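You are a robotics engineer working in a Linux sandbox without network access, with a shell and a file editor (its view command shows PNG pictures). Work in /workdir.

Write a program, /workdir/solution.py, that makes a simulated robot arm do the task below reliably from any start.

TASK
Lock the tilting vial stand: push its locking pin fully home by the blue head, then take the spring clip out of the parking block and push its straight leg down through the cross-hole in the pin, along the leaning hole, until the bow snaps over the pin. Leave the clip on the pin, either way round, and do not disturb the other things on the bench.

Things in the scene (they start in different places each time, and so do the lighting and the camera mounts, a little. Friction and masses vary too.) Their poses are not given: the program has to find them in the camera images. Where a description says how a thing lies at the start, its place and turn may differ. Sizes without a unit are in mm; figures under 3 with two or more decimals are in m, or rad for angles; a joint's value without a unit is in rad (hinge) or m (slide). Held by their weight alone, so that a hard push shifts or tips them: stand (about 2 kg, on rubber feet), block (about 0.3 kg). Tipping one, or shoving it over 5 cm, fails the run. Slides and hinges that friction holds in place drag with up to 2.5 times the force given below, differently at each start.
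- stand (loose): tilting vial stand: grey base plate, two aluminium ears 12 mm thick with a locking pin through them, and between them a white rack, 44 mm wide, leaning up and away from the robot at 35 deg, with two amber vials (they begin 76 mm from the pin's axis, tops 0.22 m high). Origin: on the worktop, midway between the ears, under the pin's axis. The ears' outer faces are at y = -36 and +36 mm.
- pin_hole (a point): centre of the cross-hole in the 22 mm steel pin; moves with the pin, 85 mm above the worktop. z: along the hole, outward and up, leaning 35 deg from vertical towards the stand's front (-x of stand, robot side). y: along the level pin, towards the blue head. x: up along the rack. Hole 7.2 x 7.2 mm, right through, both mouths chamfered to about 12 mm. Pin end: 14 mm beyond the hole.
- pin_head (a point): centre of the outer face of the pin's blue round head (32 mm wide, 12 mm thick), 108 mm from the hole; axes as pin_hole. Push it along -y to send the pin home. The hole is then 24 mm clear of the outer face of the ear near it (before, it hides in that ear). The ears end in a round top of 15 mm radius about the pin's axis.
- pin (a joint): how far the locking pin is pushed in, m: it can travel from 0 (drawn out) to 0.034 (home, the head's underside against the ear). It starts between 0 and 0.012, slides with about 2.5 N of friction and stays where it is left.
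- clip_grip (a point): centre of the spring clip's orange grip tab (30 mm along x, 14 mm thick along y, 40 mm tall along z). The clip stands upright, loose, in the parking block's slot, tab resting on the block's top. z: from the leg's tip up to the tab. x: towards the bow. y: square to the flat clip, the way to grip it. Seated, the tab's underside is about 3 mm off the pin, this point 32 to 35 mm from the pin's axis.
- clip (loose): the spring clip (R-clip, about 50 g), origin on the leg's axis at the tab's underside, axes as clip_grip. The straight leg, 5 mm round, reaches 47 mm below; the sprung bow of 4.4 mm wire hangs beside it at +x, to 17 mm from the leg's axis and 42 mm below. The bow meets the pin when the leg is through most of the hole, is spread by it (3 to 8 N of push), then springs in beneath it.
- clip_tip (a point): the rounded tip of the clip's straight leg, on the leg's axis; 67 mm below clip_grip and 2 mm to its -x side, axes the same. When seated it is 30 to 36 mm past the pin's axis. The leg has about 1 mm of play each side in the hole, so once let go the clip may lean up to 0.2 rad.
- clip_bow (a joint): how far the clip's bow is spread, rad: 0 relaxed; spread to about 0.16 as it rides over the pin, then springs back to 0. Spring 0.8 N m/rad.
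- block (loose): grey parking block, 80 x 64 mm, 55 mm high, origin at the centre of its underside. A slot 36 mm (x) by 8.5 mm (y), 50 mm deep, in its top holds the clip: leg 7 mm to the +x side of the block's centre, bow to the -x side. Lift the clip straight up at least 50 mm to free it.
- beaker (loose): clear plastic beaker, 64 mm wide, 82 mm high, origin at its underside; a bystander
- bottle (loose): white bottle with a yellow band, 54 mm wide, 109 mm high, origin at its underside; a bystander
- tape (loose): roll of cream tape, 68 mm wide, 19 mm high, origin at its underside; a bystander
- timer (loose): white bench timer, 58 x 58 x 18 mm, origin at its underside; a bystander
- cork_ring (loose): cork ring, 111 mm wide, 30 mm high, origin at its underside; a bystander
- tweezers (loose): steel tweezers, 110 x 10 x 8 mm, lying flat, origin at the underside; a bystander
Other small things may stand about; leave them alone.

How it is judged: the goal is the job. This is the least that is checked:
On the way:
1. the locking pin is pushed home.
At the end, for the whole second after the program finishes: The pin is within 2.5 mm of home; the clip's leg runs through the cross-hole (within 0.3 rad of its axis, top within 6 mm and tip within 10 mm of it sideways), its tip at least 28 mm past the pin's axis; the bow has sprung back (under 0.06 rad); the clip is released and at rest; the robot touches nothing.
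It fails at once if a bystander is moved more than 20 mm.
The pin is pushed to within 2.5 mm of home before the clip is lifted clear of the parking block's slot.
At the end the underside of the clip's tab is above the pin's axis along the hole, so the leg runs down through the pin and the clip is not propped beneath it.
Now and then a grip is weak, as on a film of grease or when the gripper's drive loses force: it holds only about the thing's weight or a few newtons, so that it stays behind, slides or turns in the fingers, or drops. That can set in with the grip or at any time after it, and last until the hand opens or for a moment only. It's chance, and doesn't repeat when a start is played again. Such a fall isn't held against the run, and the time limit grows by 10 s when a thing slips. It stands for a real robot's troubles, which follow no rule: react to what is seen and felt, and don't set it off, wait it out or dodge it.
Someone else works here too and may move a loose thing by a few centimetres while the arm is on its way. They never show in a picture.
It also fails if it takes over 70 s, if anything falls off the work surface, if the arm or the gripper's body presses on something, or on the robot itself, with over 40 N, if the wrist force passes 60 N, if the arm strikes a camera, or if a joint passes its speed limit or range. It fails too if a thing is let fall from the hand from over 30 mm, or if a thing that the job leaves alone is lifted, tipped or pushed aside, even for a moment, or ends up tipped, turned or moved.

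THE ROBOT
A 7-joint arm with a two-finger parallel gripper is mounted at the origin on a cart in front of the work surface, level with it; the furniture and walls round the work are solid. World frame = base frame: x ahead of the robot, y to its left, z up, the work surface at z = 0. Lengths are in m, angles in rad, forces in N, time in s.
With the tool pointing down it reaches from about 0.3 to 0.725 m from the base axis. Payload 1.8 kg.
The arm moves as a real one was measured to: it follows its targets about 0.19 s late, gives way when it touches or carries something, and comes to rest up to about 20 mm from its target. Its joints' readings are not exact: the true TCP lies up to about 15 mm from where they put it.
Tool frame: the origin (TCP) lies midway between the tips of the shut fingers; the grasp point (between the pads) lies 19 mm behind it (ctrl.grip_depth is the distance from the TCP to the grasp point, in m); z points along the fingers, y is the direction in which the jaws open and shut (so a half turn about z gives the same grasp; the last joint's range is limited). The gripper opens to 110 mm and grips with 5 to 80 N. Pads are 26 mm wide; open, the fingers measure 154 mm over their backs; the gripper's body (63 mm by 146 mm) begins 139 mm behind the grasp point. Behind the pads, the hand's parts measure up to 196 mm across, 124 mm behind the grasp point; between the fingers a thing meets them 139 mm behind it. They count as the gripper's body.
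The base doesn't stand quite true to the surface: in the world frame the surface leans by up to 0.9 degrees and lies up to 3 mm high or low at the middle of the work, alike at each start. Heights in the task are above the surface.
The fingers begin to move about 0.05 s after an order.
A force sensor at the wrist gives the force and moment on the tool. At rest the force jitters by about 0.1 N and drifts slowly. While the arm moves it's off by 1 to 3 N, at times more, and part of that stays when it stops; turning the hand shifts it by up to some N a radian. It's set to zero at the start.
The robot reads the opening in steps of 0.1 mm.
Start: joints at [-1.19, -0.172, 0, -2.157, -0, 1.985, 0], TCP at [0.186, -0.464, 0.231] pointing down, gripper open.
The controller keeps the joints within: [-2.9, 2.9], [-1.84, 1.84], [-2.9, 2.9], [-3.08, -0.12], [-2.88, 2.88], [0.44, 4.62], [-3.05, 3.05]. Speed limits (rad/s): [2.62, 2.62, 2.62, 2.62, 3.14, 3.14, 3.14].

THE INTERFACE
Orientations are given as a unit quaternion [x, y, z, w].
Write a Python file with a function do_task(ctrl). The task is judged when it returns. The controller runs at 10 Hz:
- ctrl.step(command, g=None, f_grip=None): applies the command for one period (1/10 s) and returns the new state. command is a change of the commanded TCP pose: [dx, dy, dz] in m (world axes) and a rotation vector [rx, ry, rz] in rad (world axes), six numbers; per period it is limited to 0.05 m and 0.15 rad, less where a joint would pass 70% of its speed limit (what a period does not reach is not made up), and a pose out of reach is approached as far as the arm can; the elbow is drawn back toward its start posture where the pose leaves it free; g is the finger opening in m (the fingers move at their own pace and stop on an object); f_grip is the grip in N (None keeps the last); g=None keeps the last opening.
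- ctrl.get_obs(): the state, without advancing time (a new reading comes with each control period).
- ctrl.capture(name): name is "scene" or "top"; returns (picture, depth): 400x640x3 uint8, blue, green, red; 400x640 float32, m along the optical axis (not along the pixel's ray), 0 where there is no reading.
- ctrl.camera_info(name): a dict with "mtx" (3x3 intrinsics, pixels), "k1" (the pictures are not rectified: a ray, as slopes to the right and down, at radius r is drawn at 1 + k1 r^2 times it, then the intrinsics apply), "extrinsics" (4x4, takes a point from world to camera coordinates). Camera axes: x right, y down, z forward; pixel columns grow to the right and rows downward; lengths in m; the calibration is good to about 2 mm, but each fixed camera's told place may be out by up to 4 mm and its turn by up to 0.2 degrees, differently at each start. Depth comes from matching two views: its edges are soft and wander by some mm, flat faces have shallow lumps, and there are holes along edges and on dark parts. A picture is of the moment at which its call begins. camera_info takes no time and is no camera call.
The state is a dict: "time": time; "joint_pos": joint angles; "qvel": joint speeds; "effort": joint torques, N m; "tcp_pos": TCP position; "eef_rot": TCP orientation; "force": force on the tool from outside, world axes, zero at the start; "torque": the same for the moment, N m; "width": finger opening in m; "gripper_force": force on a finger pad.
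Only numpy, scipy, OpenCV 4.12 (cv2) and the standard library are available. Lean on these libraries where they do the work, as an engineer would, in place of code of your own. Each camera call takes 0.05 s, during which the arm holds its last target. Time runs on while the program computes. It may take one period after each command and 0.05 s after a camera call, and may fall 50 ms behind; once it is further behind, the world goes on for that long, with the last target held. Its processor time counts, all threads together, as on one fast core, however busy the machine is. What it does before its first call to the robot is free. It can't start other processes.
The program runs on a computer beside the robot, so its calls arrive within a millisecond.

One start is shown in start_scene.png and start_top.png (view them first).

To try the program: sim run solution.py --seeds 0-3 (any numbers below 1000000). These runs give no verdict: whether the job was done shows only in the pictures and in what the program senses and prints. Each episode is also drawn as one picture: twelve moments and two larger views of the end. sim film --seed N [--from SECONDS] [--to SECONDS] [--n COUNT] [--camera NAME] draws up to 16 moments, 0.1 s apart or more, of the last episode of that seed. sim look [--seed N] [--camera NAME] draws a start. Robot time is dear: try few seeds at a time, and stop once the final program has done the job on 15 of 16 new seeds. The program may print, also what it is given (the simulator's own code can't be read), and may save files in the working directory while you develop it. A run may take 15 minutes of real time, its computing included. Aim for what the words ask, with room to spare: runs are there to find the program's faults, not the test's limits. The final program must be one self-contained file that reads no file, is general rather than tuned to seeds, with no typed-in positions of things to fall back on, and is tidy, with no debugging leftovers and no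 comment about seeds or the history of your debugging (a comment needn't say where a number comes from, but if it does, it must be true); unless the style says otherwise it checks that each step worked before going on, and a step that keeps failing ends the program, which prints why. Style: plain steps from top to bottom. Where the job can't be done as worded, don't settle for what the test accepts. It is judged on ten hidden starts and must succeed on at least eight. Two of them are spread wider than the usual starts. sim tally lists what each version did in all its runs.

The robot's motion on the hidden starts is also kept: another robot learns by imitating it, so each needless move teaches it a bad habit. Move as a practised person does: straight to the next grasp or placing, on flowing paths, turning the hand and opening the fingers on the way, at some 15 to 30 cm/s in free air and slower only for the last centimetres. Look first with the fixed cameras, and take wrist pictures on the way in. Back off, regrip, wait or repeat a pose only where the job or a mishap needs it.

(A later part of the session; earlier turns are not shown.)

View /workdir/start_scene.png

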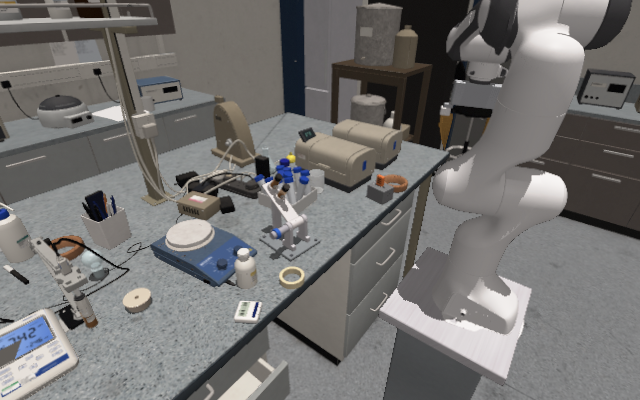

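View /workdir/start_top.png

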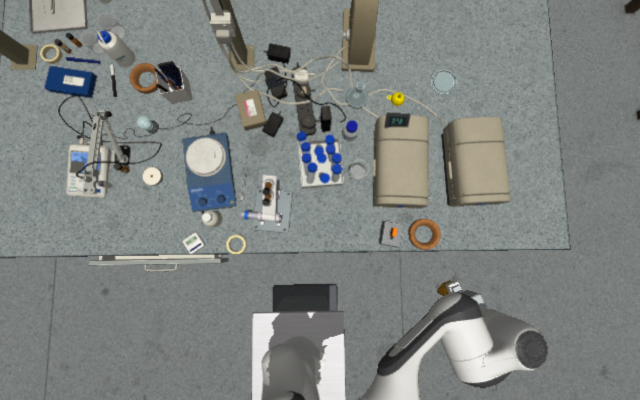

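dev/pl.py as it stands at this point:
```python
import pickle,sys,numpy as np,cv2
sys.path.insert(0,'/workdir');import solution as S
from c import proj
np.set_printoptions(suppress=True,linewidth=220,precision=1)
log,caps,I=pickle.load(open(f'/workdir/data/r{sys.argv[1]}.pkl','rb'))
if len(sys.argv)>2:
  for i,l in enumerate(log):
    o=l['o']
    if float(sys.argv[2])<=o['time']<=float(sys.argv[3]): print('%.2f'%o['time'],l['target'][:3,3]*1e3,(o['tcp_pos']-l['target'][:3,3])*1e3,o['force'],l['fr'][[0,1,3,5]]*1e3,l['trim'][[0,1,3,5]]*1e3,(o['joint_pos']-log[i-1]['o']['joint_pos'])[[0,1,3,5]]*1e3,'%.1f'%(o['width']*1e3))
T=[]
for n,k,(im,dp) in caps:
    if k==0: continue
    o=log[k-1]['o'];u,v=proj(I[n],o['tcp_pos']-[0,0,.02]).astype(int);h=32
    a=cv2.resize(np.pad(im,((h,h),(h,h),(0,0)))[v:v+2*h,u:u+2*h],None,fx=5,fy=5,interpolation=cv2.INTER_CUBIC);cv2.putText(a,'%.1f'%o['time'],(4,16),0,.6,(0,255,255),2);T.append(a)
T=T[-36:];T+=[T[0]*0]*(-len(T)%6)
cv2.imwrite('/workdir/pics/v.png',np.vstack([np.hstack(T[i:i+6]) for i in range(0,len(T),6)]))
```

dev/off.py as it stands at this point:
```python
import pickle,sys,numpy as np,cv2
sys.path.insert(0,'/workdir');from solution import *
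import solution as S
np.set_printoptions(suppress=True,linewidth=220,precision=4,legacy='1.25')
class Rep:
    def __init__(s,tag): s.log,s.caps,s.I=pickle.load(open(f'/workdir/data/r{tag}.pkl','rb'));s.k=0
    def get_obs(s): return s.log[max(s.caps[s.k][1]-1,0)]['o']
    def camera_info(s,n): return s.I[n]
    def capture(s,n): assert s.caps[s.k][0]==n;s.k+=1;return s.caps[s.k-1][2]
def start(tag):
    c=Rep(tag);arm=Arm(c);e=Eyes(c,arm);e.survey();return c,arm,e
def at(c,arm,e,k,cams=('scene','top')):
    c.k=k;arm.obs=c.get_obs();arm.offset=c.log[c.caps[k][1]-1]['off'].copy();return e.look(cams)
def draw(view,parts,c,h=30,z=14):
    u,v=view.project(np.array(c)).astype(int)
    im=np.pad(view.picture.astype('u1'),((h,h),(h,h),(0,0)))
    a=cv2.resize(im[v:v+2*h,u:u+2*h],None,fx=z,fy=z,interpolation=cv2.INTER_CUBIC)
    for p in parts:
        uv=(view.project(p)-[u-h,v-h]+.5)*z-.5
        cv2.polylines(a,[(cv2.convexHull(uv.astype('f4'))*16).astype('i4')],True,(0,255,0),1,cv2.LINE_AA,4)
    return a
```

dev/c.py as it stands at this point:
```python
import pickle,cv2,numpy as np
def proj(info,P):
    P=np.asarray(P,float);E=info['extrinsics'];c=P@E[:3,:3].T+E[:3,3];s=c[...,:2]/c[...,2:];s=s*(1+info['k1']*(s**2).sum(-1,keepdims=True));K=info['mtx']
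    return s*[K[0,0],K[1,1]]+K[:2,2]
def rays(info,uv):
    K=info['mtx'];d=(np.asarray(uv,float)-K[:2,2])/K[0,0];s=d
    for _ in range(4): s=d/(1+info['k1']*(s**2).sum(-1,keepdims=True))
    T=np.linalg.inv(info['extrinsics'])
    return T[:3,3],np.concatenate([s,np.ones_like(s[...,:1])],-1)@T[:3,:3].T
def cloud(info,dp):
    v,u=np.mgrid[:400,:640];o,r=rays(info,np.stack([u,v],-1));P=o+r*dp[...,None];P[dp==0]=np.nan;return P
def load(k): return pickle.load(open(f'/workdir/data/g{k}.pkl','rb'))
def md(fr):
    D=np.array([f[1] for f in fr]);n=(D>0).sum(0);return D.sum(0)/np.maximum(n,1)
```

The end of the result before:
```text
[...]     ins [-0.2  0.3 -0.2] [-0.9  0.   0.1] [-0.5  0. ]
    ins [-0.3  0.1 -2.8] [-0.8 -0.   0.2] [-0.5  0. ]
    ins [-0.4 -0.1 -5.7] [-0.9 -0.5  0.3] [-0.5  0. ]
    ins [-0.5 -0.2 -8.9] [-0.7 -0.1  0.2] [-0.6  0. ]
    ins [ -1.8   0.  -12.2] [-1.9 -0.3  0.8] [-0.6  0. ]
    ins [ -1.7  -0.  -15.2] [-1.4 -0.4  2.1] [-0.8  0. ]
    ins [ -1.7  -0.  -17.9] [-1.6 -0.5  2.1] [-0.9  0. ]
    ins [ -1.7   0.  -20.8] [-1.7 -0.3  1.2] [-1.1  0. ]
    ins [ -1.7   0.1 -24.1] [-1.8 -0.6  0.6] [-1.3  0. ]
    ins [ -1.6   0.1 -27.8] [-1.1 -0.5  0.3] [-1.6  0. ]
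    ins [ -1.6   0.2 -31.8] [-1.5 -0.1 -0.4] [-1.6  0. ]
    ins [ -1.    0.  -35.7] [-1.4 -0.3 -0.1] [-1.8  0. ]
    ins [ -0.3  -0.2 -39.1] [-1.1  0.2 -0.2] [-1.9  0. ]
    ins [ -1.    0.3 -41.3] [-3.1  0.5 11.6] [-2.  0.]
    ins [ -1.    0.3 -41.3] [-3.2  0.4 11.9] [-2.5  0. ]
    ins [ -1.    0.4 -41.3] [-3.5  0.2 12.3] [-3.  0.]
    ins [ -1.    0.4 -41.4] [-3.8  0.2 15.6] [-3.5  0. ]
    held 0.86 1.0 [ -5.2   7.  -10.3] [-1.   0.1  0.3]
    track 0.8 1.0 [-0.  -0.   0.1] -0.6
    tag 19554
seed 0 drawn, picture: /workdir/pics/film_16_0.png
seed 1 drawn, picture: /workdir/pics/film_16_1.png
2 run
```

```bash
cd /workdir; python3 dev/pl.py 39109; cp pics/v.png pics/w.png; python3 dev/pl.py 19554 11.5 15
```

View /workdir/pics/v.png

```text
11.54 [ 473.5 -112.6  178.6] [  2.4 -42.   -4. ] [-0.6 -0.9  0.3] [ 1000. -1000. -1000.  1000.] [  276.9 -1425.5   963.9  -237.2] [ 13.6 -52.6 -61.4  55.3] 11.7
11.64 [478.3 -90.8 180.9] [  2.5 -40.   -3.4] [ 0.  -0.6 -0.2] [ 1000. -1000. -1000.  1000.] [  275.6 -1430.    957.5  -237.7] [ 19.2 -55.5 -66.   59.5] 11.7
11.74 [483.1 -69.  183.2] [  1.8 -37.8  -3. ] [ 0.7 -0.3  0.3] [ 1000. -1000. -1000.  1000.] [  273.6 -1433.6   951.9  -238. ] [ 22.6 -54.8 -66.   61.8] 11.7
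11.84 [487.9 -47.3 185.4] [  0.6 -36.3  -2.8] [-0.1  0.5  1.1] [ 1000. -1000. -1000.  1000.] [  270.9 -1436.7   946.5  -238.1] [ 25.2 -51.8 -63.8  63.5] 11.7
11.94 [492.4 -26.8 187.6] [ -0.4 -34.2  -2.7] [0.8 0.1 0.1] [ 1000. -1000. -1000.  1000.] [  267.4 -1439.6   941.1  -238.1] [ 28.  -47.4 -60.5  65.1] 11.7
12.04 [496.3  -9.4 189.4] [ -1.  -29.9  -2.5] [ 1.   1.1 -0.4] [ 1000. -1000. -1000.  1000.] [  263.5 -1442.6   935.5  -237.9] [ 30.6 -42.1 -56.3  65.2] 11.7
12.14 [499.3   4.  190.8] [ -1.5 -23.3  -2.2] [ 0.4  2.  -0.6] [ 1000. -1000. -1000.  1000.] [  258.5 -1445.7   929.4  -237.6] [ 31.5 -35.8 -50.1  61.6] 11.7
12.24 [501.3  13.1 191.7] [ -2.  -15.7  -1.8] [-0.2  1.6  0.4] [ 1000. -1000. -1000.  1000.] [  251.3 -1449.3   922.7  -237. ] [ 29.6 -28.6 -41.9  53.5] 11.7
12.34 [502.6  19.3 192.4] [-2.8 -9.4 -1.5] [ 0.5  0.8 -0.6] [ 1000. -1000. -1000.  1000.] [  239.4 -1453.6   914.9  -235. ] [ 24.7 -21.3 -32.4  42.1] 11.7
12.54 [506.5  23.  188.8] [-7.  -1.3  3. ] [-0.7  1.  -0. ] [ 1000.   654. -1000.  1000.] [  218.7 -1458.6   907.1  -229.4] [ 27.5 -23.8 -36.5  46.3] 11.7
12.64 [511.5  25.2 183.1] [-10.7  -2.2   8.5] [-0.2  0.6  0.2] [1000.  1000.  -677.3 1000. ] [  167.3 -1447.5   917.5  -230.1] [ 4.2 -0.8 -6.6 14.9] 11.7
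12.74 [516.6  27.4 177.3] [-13.   -2.9  12.9] [-0.8  0.   0.7] [1000.  1000.  -335.7 1000. ] [  117.4 -1412.2   929.7  -216.1] [ 4.9  6.3 -4.  19.5] 11.7
12.84 [520.7  29.3 172.7] [-13.   -2.7  14.1] [0.2 0.8 0.5] [1000.  1000.   -26.7 1000. ] [   99.3 -1344.4   927.9  -200.7] [ 6.3 16.6 -0.3 23.8] 11.7
12.94 [523.5  30.5 169.5] [-11.8  -1.7  11.3] [0.7 1.1 0.3] [1000.  1000.   218.6 1000. ] [   90.1 -1262.3   919.6  -189.5] [ 6.9 22.9 -0.  26.7] 11.7
13.14 [524.9  30.8 167.4] [-8.8  1.2  0.8] [ 0.1  1.5 -0.3] [1000.  1000.   391.6 1000. ] [   78.5 -1188.8   927.4  -180.3] [10.2 41.   0.6 38.5] 11.7
13.24 [526.3  31.1 165.4] [-8.9  1.3  0.1] [ 0.3  0.9 -0.5] [1000.  1000.   623.9 1000. ] [   23.9 -1237.   1055.5  -170. ] [ 2.5 10.4  2.   7.2] 11.7
13.34 [527.6  31.4 163.3] [-8.4  1.   1.6] [ 0.3  0.7 -0.5] [1000.  1000.   875.1 1000. ] [  -25.1 -1273.6  1211.   -140.1] [3.1 7.  3.8 4.2] 11.7
13.44 [529.   31.7 161.3] [-7.3  0.6  3.8] [-0.5  0.3 -0.3] [1000. 1000. 1000. 1000.] [  -66.5 -1269.8  1358.7  -100.1] [3.6 6.7 5.2 3.6] 11.7
13.54 [530.4  32.  159.2] [-6.   0.2  5.7] [-0.2  0.6 -0. ] [1000. 1000. 1000. 1000.] [  -96.9 -1201.1  1456.1   -60.5] [4.1 8.3 5.5 5. ] 11.7
13.64 [531.8  32.3 157.1] [-4.9  0.   6.4] [ 0.1  0.6 -0.4] [1000. 1000. 1000. 1000.] [ -115.6 -1069.3  1485.4   -29.1] [ 4.5 10.2  4.7  6.8] 11.7
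13.74 [533.2  32.6 155.1] [-4.1 -0.1  6.1] [0.4 0.4 0.1] [1000. 1000. 1000. 1000.] [ -177.8 -1063.4  1528.4   -32.1] [ 4.5 11.7  3.7  8.2] 11.7
13.84 [534.5  32.9 153. ] [-3.9 -0.3  5.3] [ 0.2  0.6 -0.8] [1000. 1000. 1000. 1000.] [ -227.3 -1055.   1538.1   -36.7] [ 4.  11.5  3.   7.4] 11.7
13.94 [535.9  33.2 150.9] [-3.9 -0.8  4.8] [-0.1  0.8 -0.5] [1000. 1000. 1000. 1000.] [ -254.8 -1060.   1552.9   -22.2] [ 3.3 10.1  2.5  6.5] 11.7
14.04 [537.2  33.5 148.8] [-3.8 -1.   4.8] [0.1 0.4 0. ] [1000. 1000. 1000. 1000.] [ -252.  -1078.7  1577.9     8.2] [3.3 8.9 2.1 7. ] 11.7
14.14 [538.5  33.8 146.7] [-3.6 -1.   5.1] [-0.   0.7 -0.1] [1000. 1000. 1000. 1000.] [ -232.7 -1097.4  1599.3    34.6] [3.7 8.5 1.9 7.5] 11.7
14.24 [539.9  34.1 144.6] [-3.4 -0.8  5.3] [-0.   0.7  0.2] [1000. 1000. 1000. 1000.] [ -216.7 -1107.5  1610.4    47.3] [3.9 8.3 2.  7.4] 11.7
14.34 [541.2  34.4 142.6] [-3.3 -0.5  5.5] [-0.3  0.7  0.1] [1000. 1000. 1000. 1000.] [ -215.9 -1106.5  1606.8    45.9] [3.8 8.4 2.1 6.9] 11.7
14.44 [542.6  34.7 140.5] [-3.4 -0.5  5.5] [-0.2  0.9 -0.6] [1000. 1000. 1000. 1000.] [ -232.2 -1098.9  1595.4    38.7] [3.5 8.6 2.2 6.3] 11.7
14.54 [544.3  35.1 137.7] [-3.9 -0.6  6.1] [-0.   0.9 -0.1] [1000. 1000. 1000. 1000.] [ -254.  -1092.1  1585.8    34.3] [3.2 8.7 2.3 6.1] 11.7
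14.64 [546.1  35.5 134.9] [-4.2 -0.9  6.6] [-0.   0.9  0.1] [1000. 1000. 1000. 1000.] [ -269.8 -1089.7  1582.1    35.4] [3.3 9.2 2.4 6.8] 11.7
14.74 [547.9  35.9 132.2] [-4.5 -1.1  6.9] [-0.1  0.4  0.1] [1000. 1000. 1000. 1000.] [ -272.5 -1089.7  1581.9    36.1] [ 3.6 10.2  2.6  7.8] 11.7
14.84 [549.6  36.3 129.5] [-4.6 -1.2  6.9] [0.1 0.8 0.1] [1000. 1000. 1000. 1000.] [ -267.1 -1090.2  1584.4    33.8] [ 3.8 11.1  3.1  8.1] 11.7
14.94 [551.4  36.8 126.8] [-5.5 -1.3  6.3] [-1.2  0.3 -0.1] [1000. 1000. 1000. 1000.] [ -256.8 -1092.3  1590.6    31.5] [ 3.5 11.3  3.   5.7] 11.7
```

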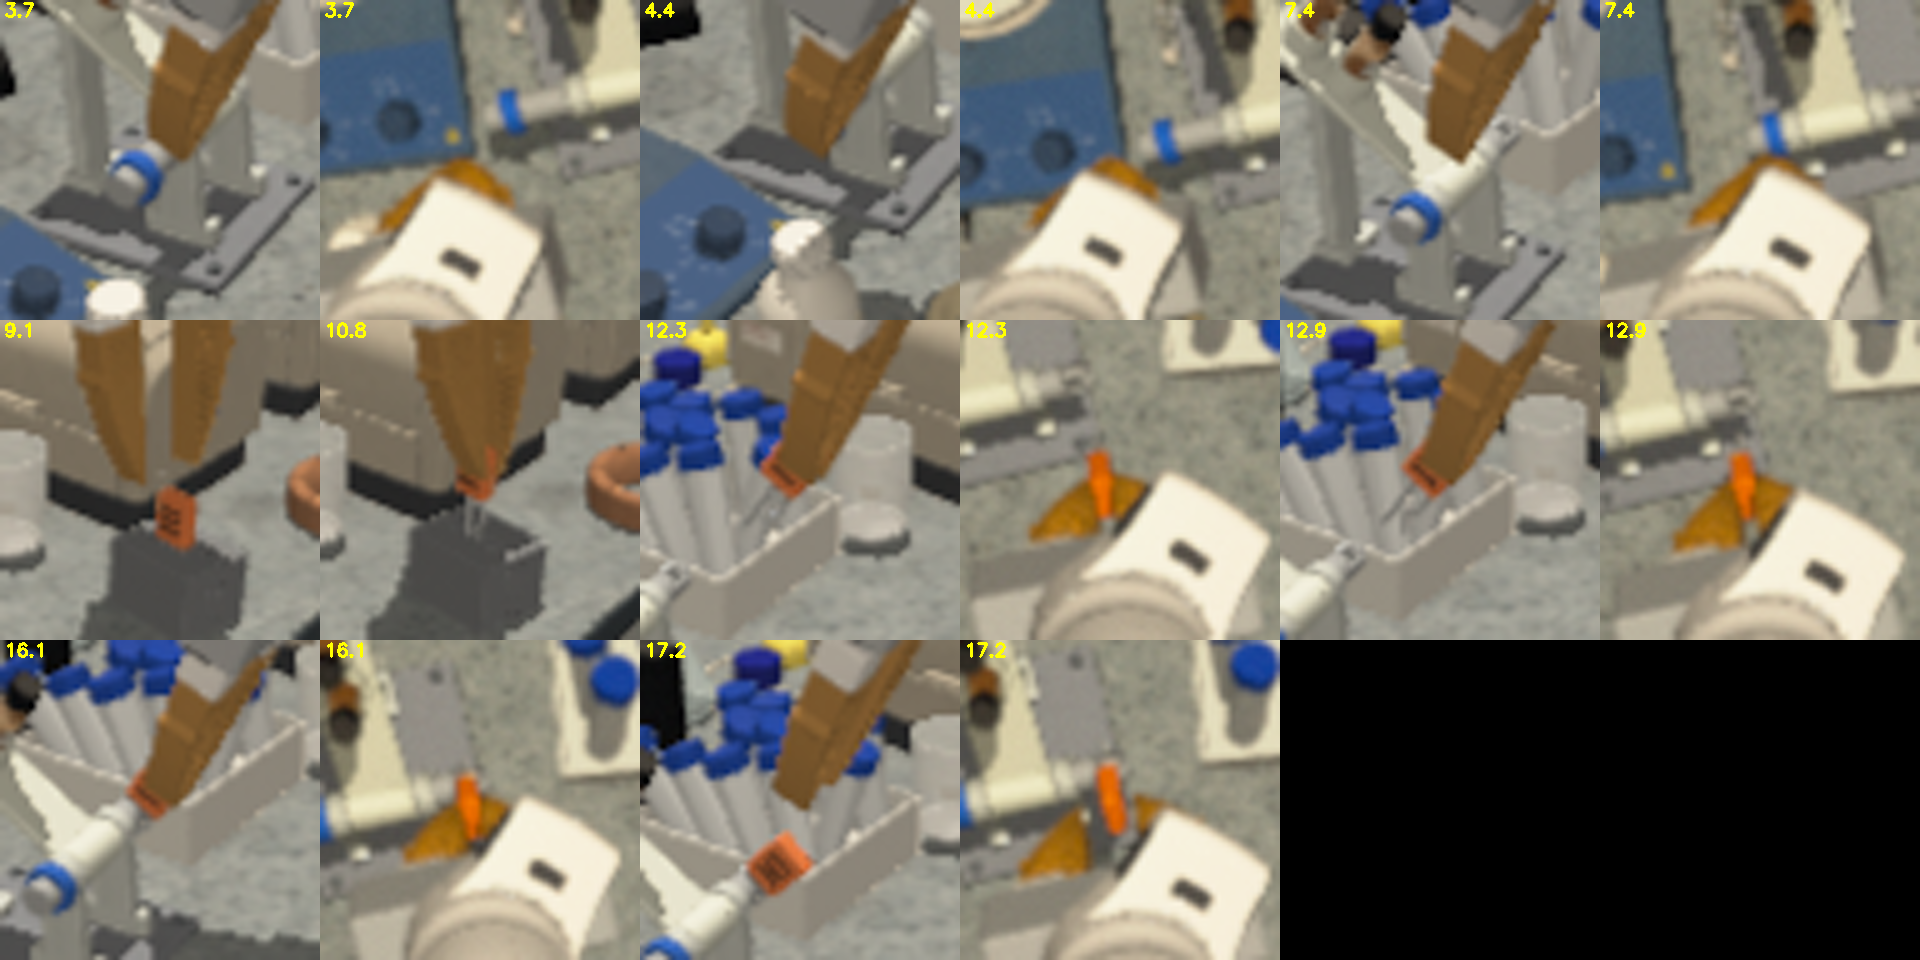

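```bash
cd /workdir; cat > dev/o3.py <<'E'
from off import *
from c import load
S.print=lambda *a:None
class G:
    def __init__(s,k): s.d=load(k)
    def get_obs(s): return s.d['obs']
    def camera_info(s,n): return s.d[n+'_info']
    def capture(s,n): return s.d[n][0]
def hm(e):
  def m(v,p):
    T=e.stand@RACK@shift(p[0],e.drawn_out,p[1]);return placed(T,{'head':Part(rod([0,.039+p[2],0],[0,.048+p[3],0],.0156+p[4]),'blue',3,('boss','pin')),'boss':Part(rod([0,.048,0],[0,.058,0],.010)),'pin':Part(rod([0,.0,0],[0,.030,0],.001))})
  return m
out=[]
for k in range(12):
    c=G(k);arm=Arm(c);e=Eyes(c,arm);e.survey();V=e.look()
    p,s=fit(V,hm(e),[.004]*5,(3,2,1.5,1.5));out.append(p);print(k,(p*1e3).round(1),round(e.drawn_out*1e3,1))
print(np.median(out,0)*1e3)
for t in('39109','19554'):
    c,arm,e=start(t)
    for k in(10,12,16):
        V=at(c,arm,e,k);e.drawn_out=0;e.track_stand(V);e.drawn_out=0;print((fit(V,hm(e),[.004]*5,(3,2,1.5,1.5))[0]*1e3).round(1))
    T=lambda p:e.stand@HOLE@shift(p[0],p[1],.034+p[2])@turn(p[3],p[4],p[5])
    p,s=fit(V,lambda v,p:{'tab':Part(place(T(p),TAB),'orange',2)},[.004,.004,.006,.1,.1,.1],WIDE);print('seated',p*1e3,s)
E
python3 dev/o3.py; python3 dev/pl.py 39109 8.5 14.5 | cut -c1-190; OMP_NUM_THREADS=1 python3 dev/dyn.py 39109 19554 | tail -3
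```

```text
0 [ 0.1 -0.3  1.8  2.   0. ] 32.6
1 [ 0.6 -1.3  0.8 -0.2  0.2] 24.9
2 [-0.   0.9  1.6  0.3 -0.3] 26.7
3 [ 0.  -0.3  1.8  1.5  0.4] 30.5
4 [-0.1 -1.3  1.1 -0.7 -0.1] 29.7
5 [ 0.  -0.9  1.7  0.5  0.5] 23.3
6 [-0.1 -0.2  1.5  1.2  0.1] 29.3
7 [-0.5  1.2  2.3  0.1  0.2] 28.7
8 [-0.  -1.4  1.3  1.3  0.1] 31.6
9 [ 0.1  0.5  1.6 -0.6 -0.1] 30.0
10 [ 0.  -1.7  1.3 -0.  -0. ] 26.0
11 [ 0.3 -0.4  1.8  0.5  0.3] 24.4
[ 0.0161 -0.3646  1.6143  0.3799  0.0844]
[ 0.1 -1.   1.7 -0.3  0.2]
[ 0.  -0.8  1.6  0.3  0. ]
[-0.  -0.5  1.6  0.7 -0. ]
seated [  -7.0076    1.8214   -6.5388  -45.7377 -138.1213   11.2826] {'tab': 0.974025974025974, 'all': 0.974025974025974}
[ 0.3 -0.8  0.8  1.7  0. ]
[ 0.3 -0.8  0.8  1.6  0. ]
[ 0.3 -0.7  1.   1.5  0. ]
seated [  -6.5327    0.4266   -6.7054  -22.8371 -113.3571  -35.605 ] {'tab': 1.0, 'all': 1.0}
8.63 [ 455.9 -221.3  121.6] [-1.7  5.6  4.9] [-0.5 -1.8 -0.4] [-1000.   1000.   1000.    -78.4] [-584.5 -534.3  691.2 -180. ] [-10.4  44.4  47.8 -25.5] 50.0
8.73 [ 455.  -223.3  109.9] [ 1.5  3.6 14.2] [ 0.3 -0.7  1.2] [-1000.   1000.   -448.3  1000. ] [-555.5 -555.1  707.8 -183.7] [-3.3 16.7 14.7 -1.8] 50.0
8.83 [ 454.1 -225.1   98.3] [ 1.3  3.5 20.7] [-1.3 -0.3  0.1] [-1000.  1000. -1000.  1000.] [-542.1 -563.   718.6 -203.5] [-3.1 12.6  2.7  2.8] 50.0
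8.93 [ 453.5 -226.3   90.5] [ 1.6  2.6 20.4] [-1.8 -0.6  1. ] [-1000.  1000. -1000.  1000.] [-546.3 -535.9  722.8 -215.9] [-3.9 15.7 -2.5 15.1] 50.0
9.03 [ 453.1 -227.1   85.2] [ 1.1  1.4 15.2] [-0.9 -1.3  1.4] [-1000.  1000. -1000.  1000.] [-556.1 -471.8  691.7 -223.8] [-4.3 17.8 -6.1 20.7] 50.0
9.13 [ 452.8 -227.7   81.6] [0.1 0.5 9. ] [-0.7 -0.9  0.2] [-1000.  1000. -1000.  1000.] [-558.  -423.6  659.3 -225.5] [-3.8 17.  -5.6 18.4] 50.0
9.23 [ 452.7 -227.9   80.1] [-0.6 -0.3  3.1] [-1.1 -0.5 -0.6] [-1000.  1000. -1000.  1000.] [-543.9 -449.1  667.1 -216.2] [-2.8 13.1 -3.4 13.5] 50.0
9.33 [ 452.7 -227.9   80.1] [-0.9 -1.1 -1. ] [-0.6 -0.6 -0.5] [ -999.4   965.  -1000.   1000. ] [-503.1 -591.6  735.3 -192.8] [-1.7  7.6 -1.5  7.8] 50.0
9.43 [ 452.7 -227.9   80.1] [-0.7 -1.5 -1.9] [-1.  -0.5  0.1] [ -995.2   894.5 -1000.    998.7] [-425.  -870.1  861.5 -152.3] [-0.8  2.  -0.2  2.7] 40.8
9.53 [ 452.7 -227.9   80.1] [ 0.7 -2.8 -1.7] [-0.2 -0.7  0.1] [ -987.5   810.4 -1000.   1000. ] [ -318.5 -1169.9   967.4  -106. ] [-0.8 -0.1  0.   4.9] 11.9
9.63 [ 452.7 -227.9   80.1] [ 0.9 -2.5 -1.8] [-0.6 -1.  -0.2] [ -977.    727.3 -1000.    964.4] [ -190.9 -1391.1   970.1  -138.7] [-1.6  0.  -0.3  0.7] 11.8
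9.73 [ 452.7 -228.1   86.1] [ 1.2 -1.5 -7.8] [-1.1 -0.5 -0.6] [-934.9 -459.5 -438.7 -777.1] [  -98.9 -1621.9   977.9  -181. ] [-1.2  0.   0.  -0. ] 11.8
9.83 [ 452.9 -228.5   98.1] [  1.3  -0.1 -18.9] [-0.5 -0.6 -1.1] [ -868.9 -1000.    739.2 -1000. ] [ -102.5 -1872.3  1011.7  -228.1] [-1.1 -2.  -0.  -1.9] 11.8
9.93 [ 453.1 -229.1  116.1] [ -0.6   1.6 -31.3] [-1.4 -0.2 -2.6] [ -776.6 -1000.   1000.  -1000. ] [ -157.6 -2094.1  1098.   -266. ] [ -1.2 -10.4   2.7 -17.5] 11.8
10.03 [ 453.2 -229.6  131.7] [ -1.4   1.6 -34. ] [-0.7  0.8 -2.6] [ -699.2 -1000.   1000.  -1000. ] [ -200.3 -2260.5  1206.8  -265.5] [ -1.8 -17.9  13.8 -34.3] 11.8
10.13 [ 453.3 -229.9  142.3] [ -0.8   0.9 -26.2] [-0.4 -0.2 -2. ] [ -649.2 -1000.   1000.  -1000. ] [ -224.6 -2374.9  1279.2  -251.6] [ -2.  -23.6  20.8 -43. ] 11.8
10.28 [ 452.7 -225.4  151.6] [ 1.7 -4.9 -9.6] [-1.1 -1.3  0.8] [ -423.3 -1000.   -215.9 -1000. ] [ -236.  -2405.8  1286.2  -238.7] [ -2.5 -35.1  25.7 -50.9] 11.8
10.38 [ 451.3 -216.   159.6] [  3.  -13.6  -7.5] [-1.5 -0.9 -0.4] [   -6.2 -1000.  -1000.    -84.5] [ -237.6 -2352.1  1239.4  -235.7] [ -1.1 -19.1   2.7 -14.9] 11.8
10.48 [ 449.2 -201.8  166. ] [  6.4 -23.   -7.3] [ 0.4 -1.8  0. ] [  606.1 -1000.  -1000.   1000. ] [ -238.2 -2284.2  1182.   -236.3] [ -0.3 -19.   -6.1  -2.7] 11.8
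10.58 [ 446.3 -182.9  170.5] [  9.1 -31.2  -7.1] [-0.7 -1.7  0.1] [ 1000. -1000. -1000.  1000.] [ -240.5 -2231.4  1116.7  -241.8] [  0.  -28.4 -21.5   4.2] 11.8
10.68 [ 442.8 -159.8  173.2] [ 13.2 -39.1  -5.5] [ 0.4 -1.8  1. ] [ 1000. -1000. -1000.  1000.] [ -244.4 -2227.2  1089.6  -241.2] [ -0.  -43.2 -42.   23.2] 11.8
10.78 [ 439.3 -136.8  175.9] [ 16.4 -42.8  -4.1] [-1.6 -2.4 -0.4] [ 1000. -1000. -1000.  1000.] [ -247.9 -2231.8  1077.   -240.9] [  0.5 -59.1 -61.8  37.8] 11.8
10.88 [ 435.8 -113.7  178.6] [ 17.8 -43.5  -2.6] [-0.4 -1.5  0. ] [ 1000. -1000. -1000.  1000.] [ -250.6 -2236.1  1068.6  -240.9] [  6.4 -72.5 -76.6  46. ] 11.8
10.98 [432.3 -90.6 181.3] [ 17.6 -42.5  -1.2] [-0.4 -1.3 -0.4] [ 1000. -1000. -1000.  1000.] [ -252.9 -2239.2  1061.6  -240.8] [ 12.9 -80.5 -83.7  48.8] 11.8
11.08 [428.8 -67.5 184.1] [ 16.6 -40.9  -0.3] [-0.7 -1.4 -1.4] [ 1000. -1000. -1000.  1000.] [ -255.4 -2241.4  1055.3  -240.5] [ 17.5 -84.  -85.6  50.1] 11.8
11.18 [425.4 -45.3 186.7] [ 15.1 -38.6   0.2] [-1.8  0.1 -1.5] [ 1000. -1000. -1000.  1000.] [ -258.3 -2243.   1048.9  -240.1] [ 21.3 -84.7 -84.5  50.6] 11.8
11.28 [422.5 -26.3 188.9] [ 13.  -33.8   0.6] [-1.7 -0.4 -0.2] [ 1000. -1000. -1000.  1000.] [ -261.8 -2244.2  1042.3  -239.4] [ 24.7 -83.7 -81.6  49.9] 11.8
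11.38 [420.2 -11.2 190.7] [ 10.  -26.9   0.9] [-1.2 -0.7 -0.8] [ 1000. -1000. -1000.  1000.] [ -266.1 -2245.3  1035.1  -238.4] [ 27.2 -80.3 -75.8  46.2] 11.8
11.48 [418.6  -0.9 191.9] [  6.1 -18.6   1.3] [-1.2  0.4 -1.8] [ 1000. -1000. -1000.  1000.] [ -271.7 -2246.1  1027.1  -236.9] [ 26.7 -73.2 -66.6  39.6] 11.8
11.58 [417.5   6.1 192.7] [  2.1 -11.8   1.5] [-1.7  0.7 -1. ] [ 1000. -1000. -1000.  1000.] [ -279.7 -2246.   1017.5  -234.1] [ 22.8 -62.1 -54.6  31.1] 11.8
11.78 [419.6  10.5 189.5] [-7.3 -3.7  5.7] [-1.3 -0.3 -0.7] [ 1000.   -705.7 -1000.   1000. ] [ -291.8 -2242.9  1005.9  -228.9] [ 25.2 -81.1 -68.   34.9] 11.8
11.88 [424.2  12.3 183.3] [-11.8  -4.6  11.9] [-1.6 -0.8 -0.7] [ 1000.  1000. -1000.  1000.] [ -307.9 -2224.3  1006.4  -225. ] [  3.4 -14.9 -16.3  16.1] 11.8
11.98 [428.7  14.2 177. ] [-13.6  -5.7  16. ] [-0.8 -0.6 -0.2] [ 1000.  1000. -1000.  1000.] [ -322.3 -2186.6  1004.6  -216.1] [  3.2   2.8 -12.1  28.7] 11.8
12.08 [432.1  15.5 172.4] [-13.3  -6.1  15.9] [-0.7 -0.3 -0.7] [ 1000.  1000. -1000.  1000.] [ -327.8 -2123.8   999.   -206.9] [ 3.9 16.9 -9.  35.2] 11.8
12.18 [434.3  16.5 169.2] [-11.9  -5.8  12.8] [-0.6 -0.4 -0.6] [ 1000.  1000. -1000.  1000.] [ -325.4 -2051.1   996.3  -200.6] [ 4.7 26.1 -4.8 34.3] 11.8
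12.38 [435.7  16.6 167.2] [-8.6 -3.8  3.8] [-0.8  0.1 -1.3] [1000.  1000.  -977.3 1000. ] [ -320.3 -1983.7  1001.6  -194.9] [ 7.3 48.6 -0.8 45.6] 11.8
12.48 [437.2  16.8 165.1] [-9.1 -3.8  3. ] [-0.8 -0.1 -0.8] [1000.  1000.  -893.8 1000. ] [ -317.1 -1950.4  1065.   -192.8] [ 1.4 12.2 -0.  10.4] 11.8
12.58 [438.6  17.  163.1] [-9.3 -3.7  3.6] [-0.7 -0.2 -0.9] [1000.  1000.  -795.3 1000. ] [ -305.1 -1904.   1137.3  -177. ] [1.4 8.1 0.  9. ] 11.8
12.68 [440.   17.2 161. ] [-9.4 -3.4  4.5] [-0.9 -0.6 -0.8] [1000. 1000. -685. 1000.] [ -288.3 -1837.   1210.3  -155.7] [ 1.9  7.6 -0.   9.5] 11.8
12.78 [441.4  17.3 159. ] [-9.3 -3.1  5. ] [-1.1 -0.2 -0.5] [1000.  1000.  -564.7 1000. ] [ -272.1 -1751.9  1278.6  -134.9] [ 2.2  9.1 -0.  10.8] 11.8
12.88 [442.8  17.5 157. ] [-9.3 -2.8  4.9] [-1.  -0.3 -0.5] [1000.  1000.  -436.2 1000. ] [ -258.6 -1657.8  1344.5  -116.5] [ 2.2 10.8  0.  11.7] 11.8
12.98 [442.8  17.5 157. ] [-8.  -2.4  2.4] [-0.7 -0.7 -0.5] [1000.  1000.  -389.6 1000. ] [ -248.  -1564.2  1413.5  -100.3] [ 2.1 12.1  0.2 11.8] 11.8
13.08 [442.8  17.5 157. ] [-7.  -2.   0.2] [-0.3 -0.3 -0.8] [1000.  1000.  -336.9 1000. ] [ -238.6 -1472.   1499.    -84.2] [ 1.4 11.3  1.8  7.6] 11.8
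13.18 [442.8  17.5 157. ] [-6.1 -1.6 -0.9] [-0.8 -0.2 -0.8] [1000.  1000.  -279.5 1000. ] [ -230.3 -1388.5  1604.9   -62.8] [0.5 8.1 3.2 2.9] 11.8
13.28 [442.8  17.5 157. ] [-5.1 -1.2 -0.9] [-0.9 -0.5 -1. ] [1000.  1000.  -220.1 1000. ] [ -222.6 -1314.8  1724.6   -35.7] [0.2 5.1 3.6 0.7] 11.8
13.38 [442.8  17.5 157. ] [-4.1 -0.8 -0.5] [-0.7 -0.4 -1. ] [1000.  1000.  -162.6 1000. ] [ -216.4 -1245.5  1842.9    -7. ] [0.2 3.3 3.4 0. ] 11.8
13.48 [442.8  17.5 157. ] [-3.1 -0.4  0. ] [-1.1 -0.1 -0.8] [1000.  1000.  -110.7 1000. ] [ -213.6 -1173.2  1943.2    19.6] [0.3 2.6 2.9 0. ] 11.8
13.58 [442.8  17.5 157. ] [-2.4 -0.   0.4] [-0.8 -0.3 -0.7] [1000.  1000.   -66.1 1000. ] [ -216.8 -1094.8  2017.4    41.8] [0.4 2.4 2.4 0.1] 11.8
13.68 [442.8  17.5 157. ] [-1.8  0.3  0.5] [-0.6 -0.3 -0.8] [1000. 1000.  -29. 1000.] [ -227.2 -1014.5  2068.6    60.5] [0.8 2.4 1.9 0.3] 11.8
13.78 [444.2  17.7 154.9] [-2.7  0.2  2.5] [-0.8 -0.3 -0.7] [1000.  1000.   142.2 1000. ] [-255.9 -999.3 2135.2   58.4] [1.5 2.5 1.5 0.6] 11.8
13.88 [445.6  17.9 152.8] [-3.3  0.   4.4] [-1.1 -0.5 -0.8] [1000.  1000.   308.2 1000. ] [-284.2 -985.  2186.8   57.5] [2.4 3.7 1.3 2.7] 11.8
13.98 [447.   18.1 150.8] [-3.4 -0.1  5.8] [-1.2 -0.4 -0.1] [1000.  1000.   470.9 1000. ] [-304.4 -967.3 2218.    46.8] [3.5 6.9 1.7 6. ] 11.8
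14.08 [448.3  18.3 148.7] [-3.3 -0.1  6.5] [-1.  -0.2 -0.2] [1000.  1000.   627.7 1000. ] [-312.7 -943.  2208.3   15.5] [ 4.  10.   2.2  7.7] 11.8
14.18 [449.7  18.5 146.6] [-3.3  0.1  6.6] [-0.9 -0.2 -0.5] [1000.  1000.   776.5 1000. ] [-310.4 -922.3 2162.9  -17.2] [ 3.9 11.9  2.7  8.2] 11.8
14.28 [451.1  18.8 144.6] [-3.3  0.1  6.5] [-0.7 -0.4 -0.7] [1000.  1000.   919.5 1000. ] [-304.8 -912.  2095.8  -33.5] [ 3.3 12.6  2.6  8.7] 11.8
14.38 [452.5  19.  142.5] [-3.2  0.   6.3] [-0.7 -0.8 -0.7] [1000. 1000. 1000. 1000.] [-309.6 -912.  2015.3  -29.2] [ 2.7 12.5  2.2  9.6] 11.8
14.48 [453.9  19.2 140.5] [-3.1 -0.2  6.1] [-0.9 -0.2 -0.6] [1000. 1000. 1000. 1000.] [-326.5 -917.2 1926.   -13.9] [ 2.3 12.1  1.6 10.6] 11.8
[4.1022 9.4875 3.8161 1.4954 4.299  4.5657]
[402.21  16.03  50.77   2.66  30.24  28.96  37.85  21.3   30.41  29.21   9.     5.12   7.28   6.67   5.52   4.09   3.52   1.31   0.13   0.5    0.16   0.31   0.2    0.04   0.1    0.78   0.98   0.54   0.97   0.68   1.
   0.52   0.1    0.79  -0.48  -0.94   0.19   0.21  -0.09   0.19] [1.0811 1.264  1.3141 0.4928 0.6415 0.7327]
```

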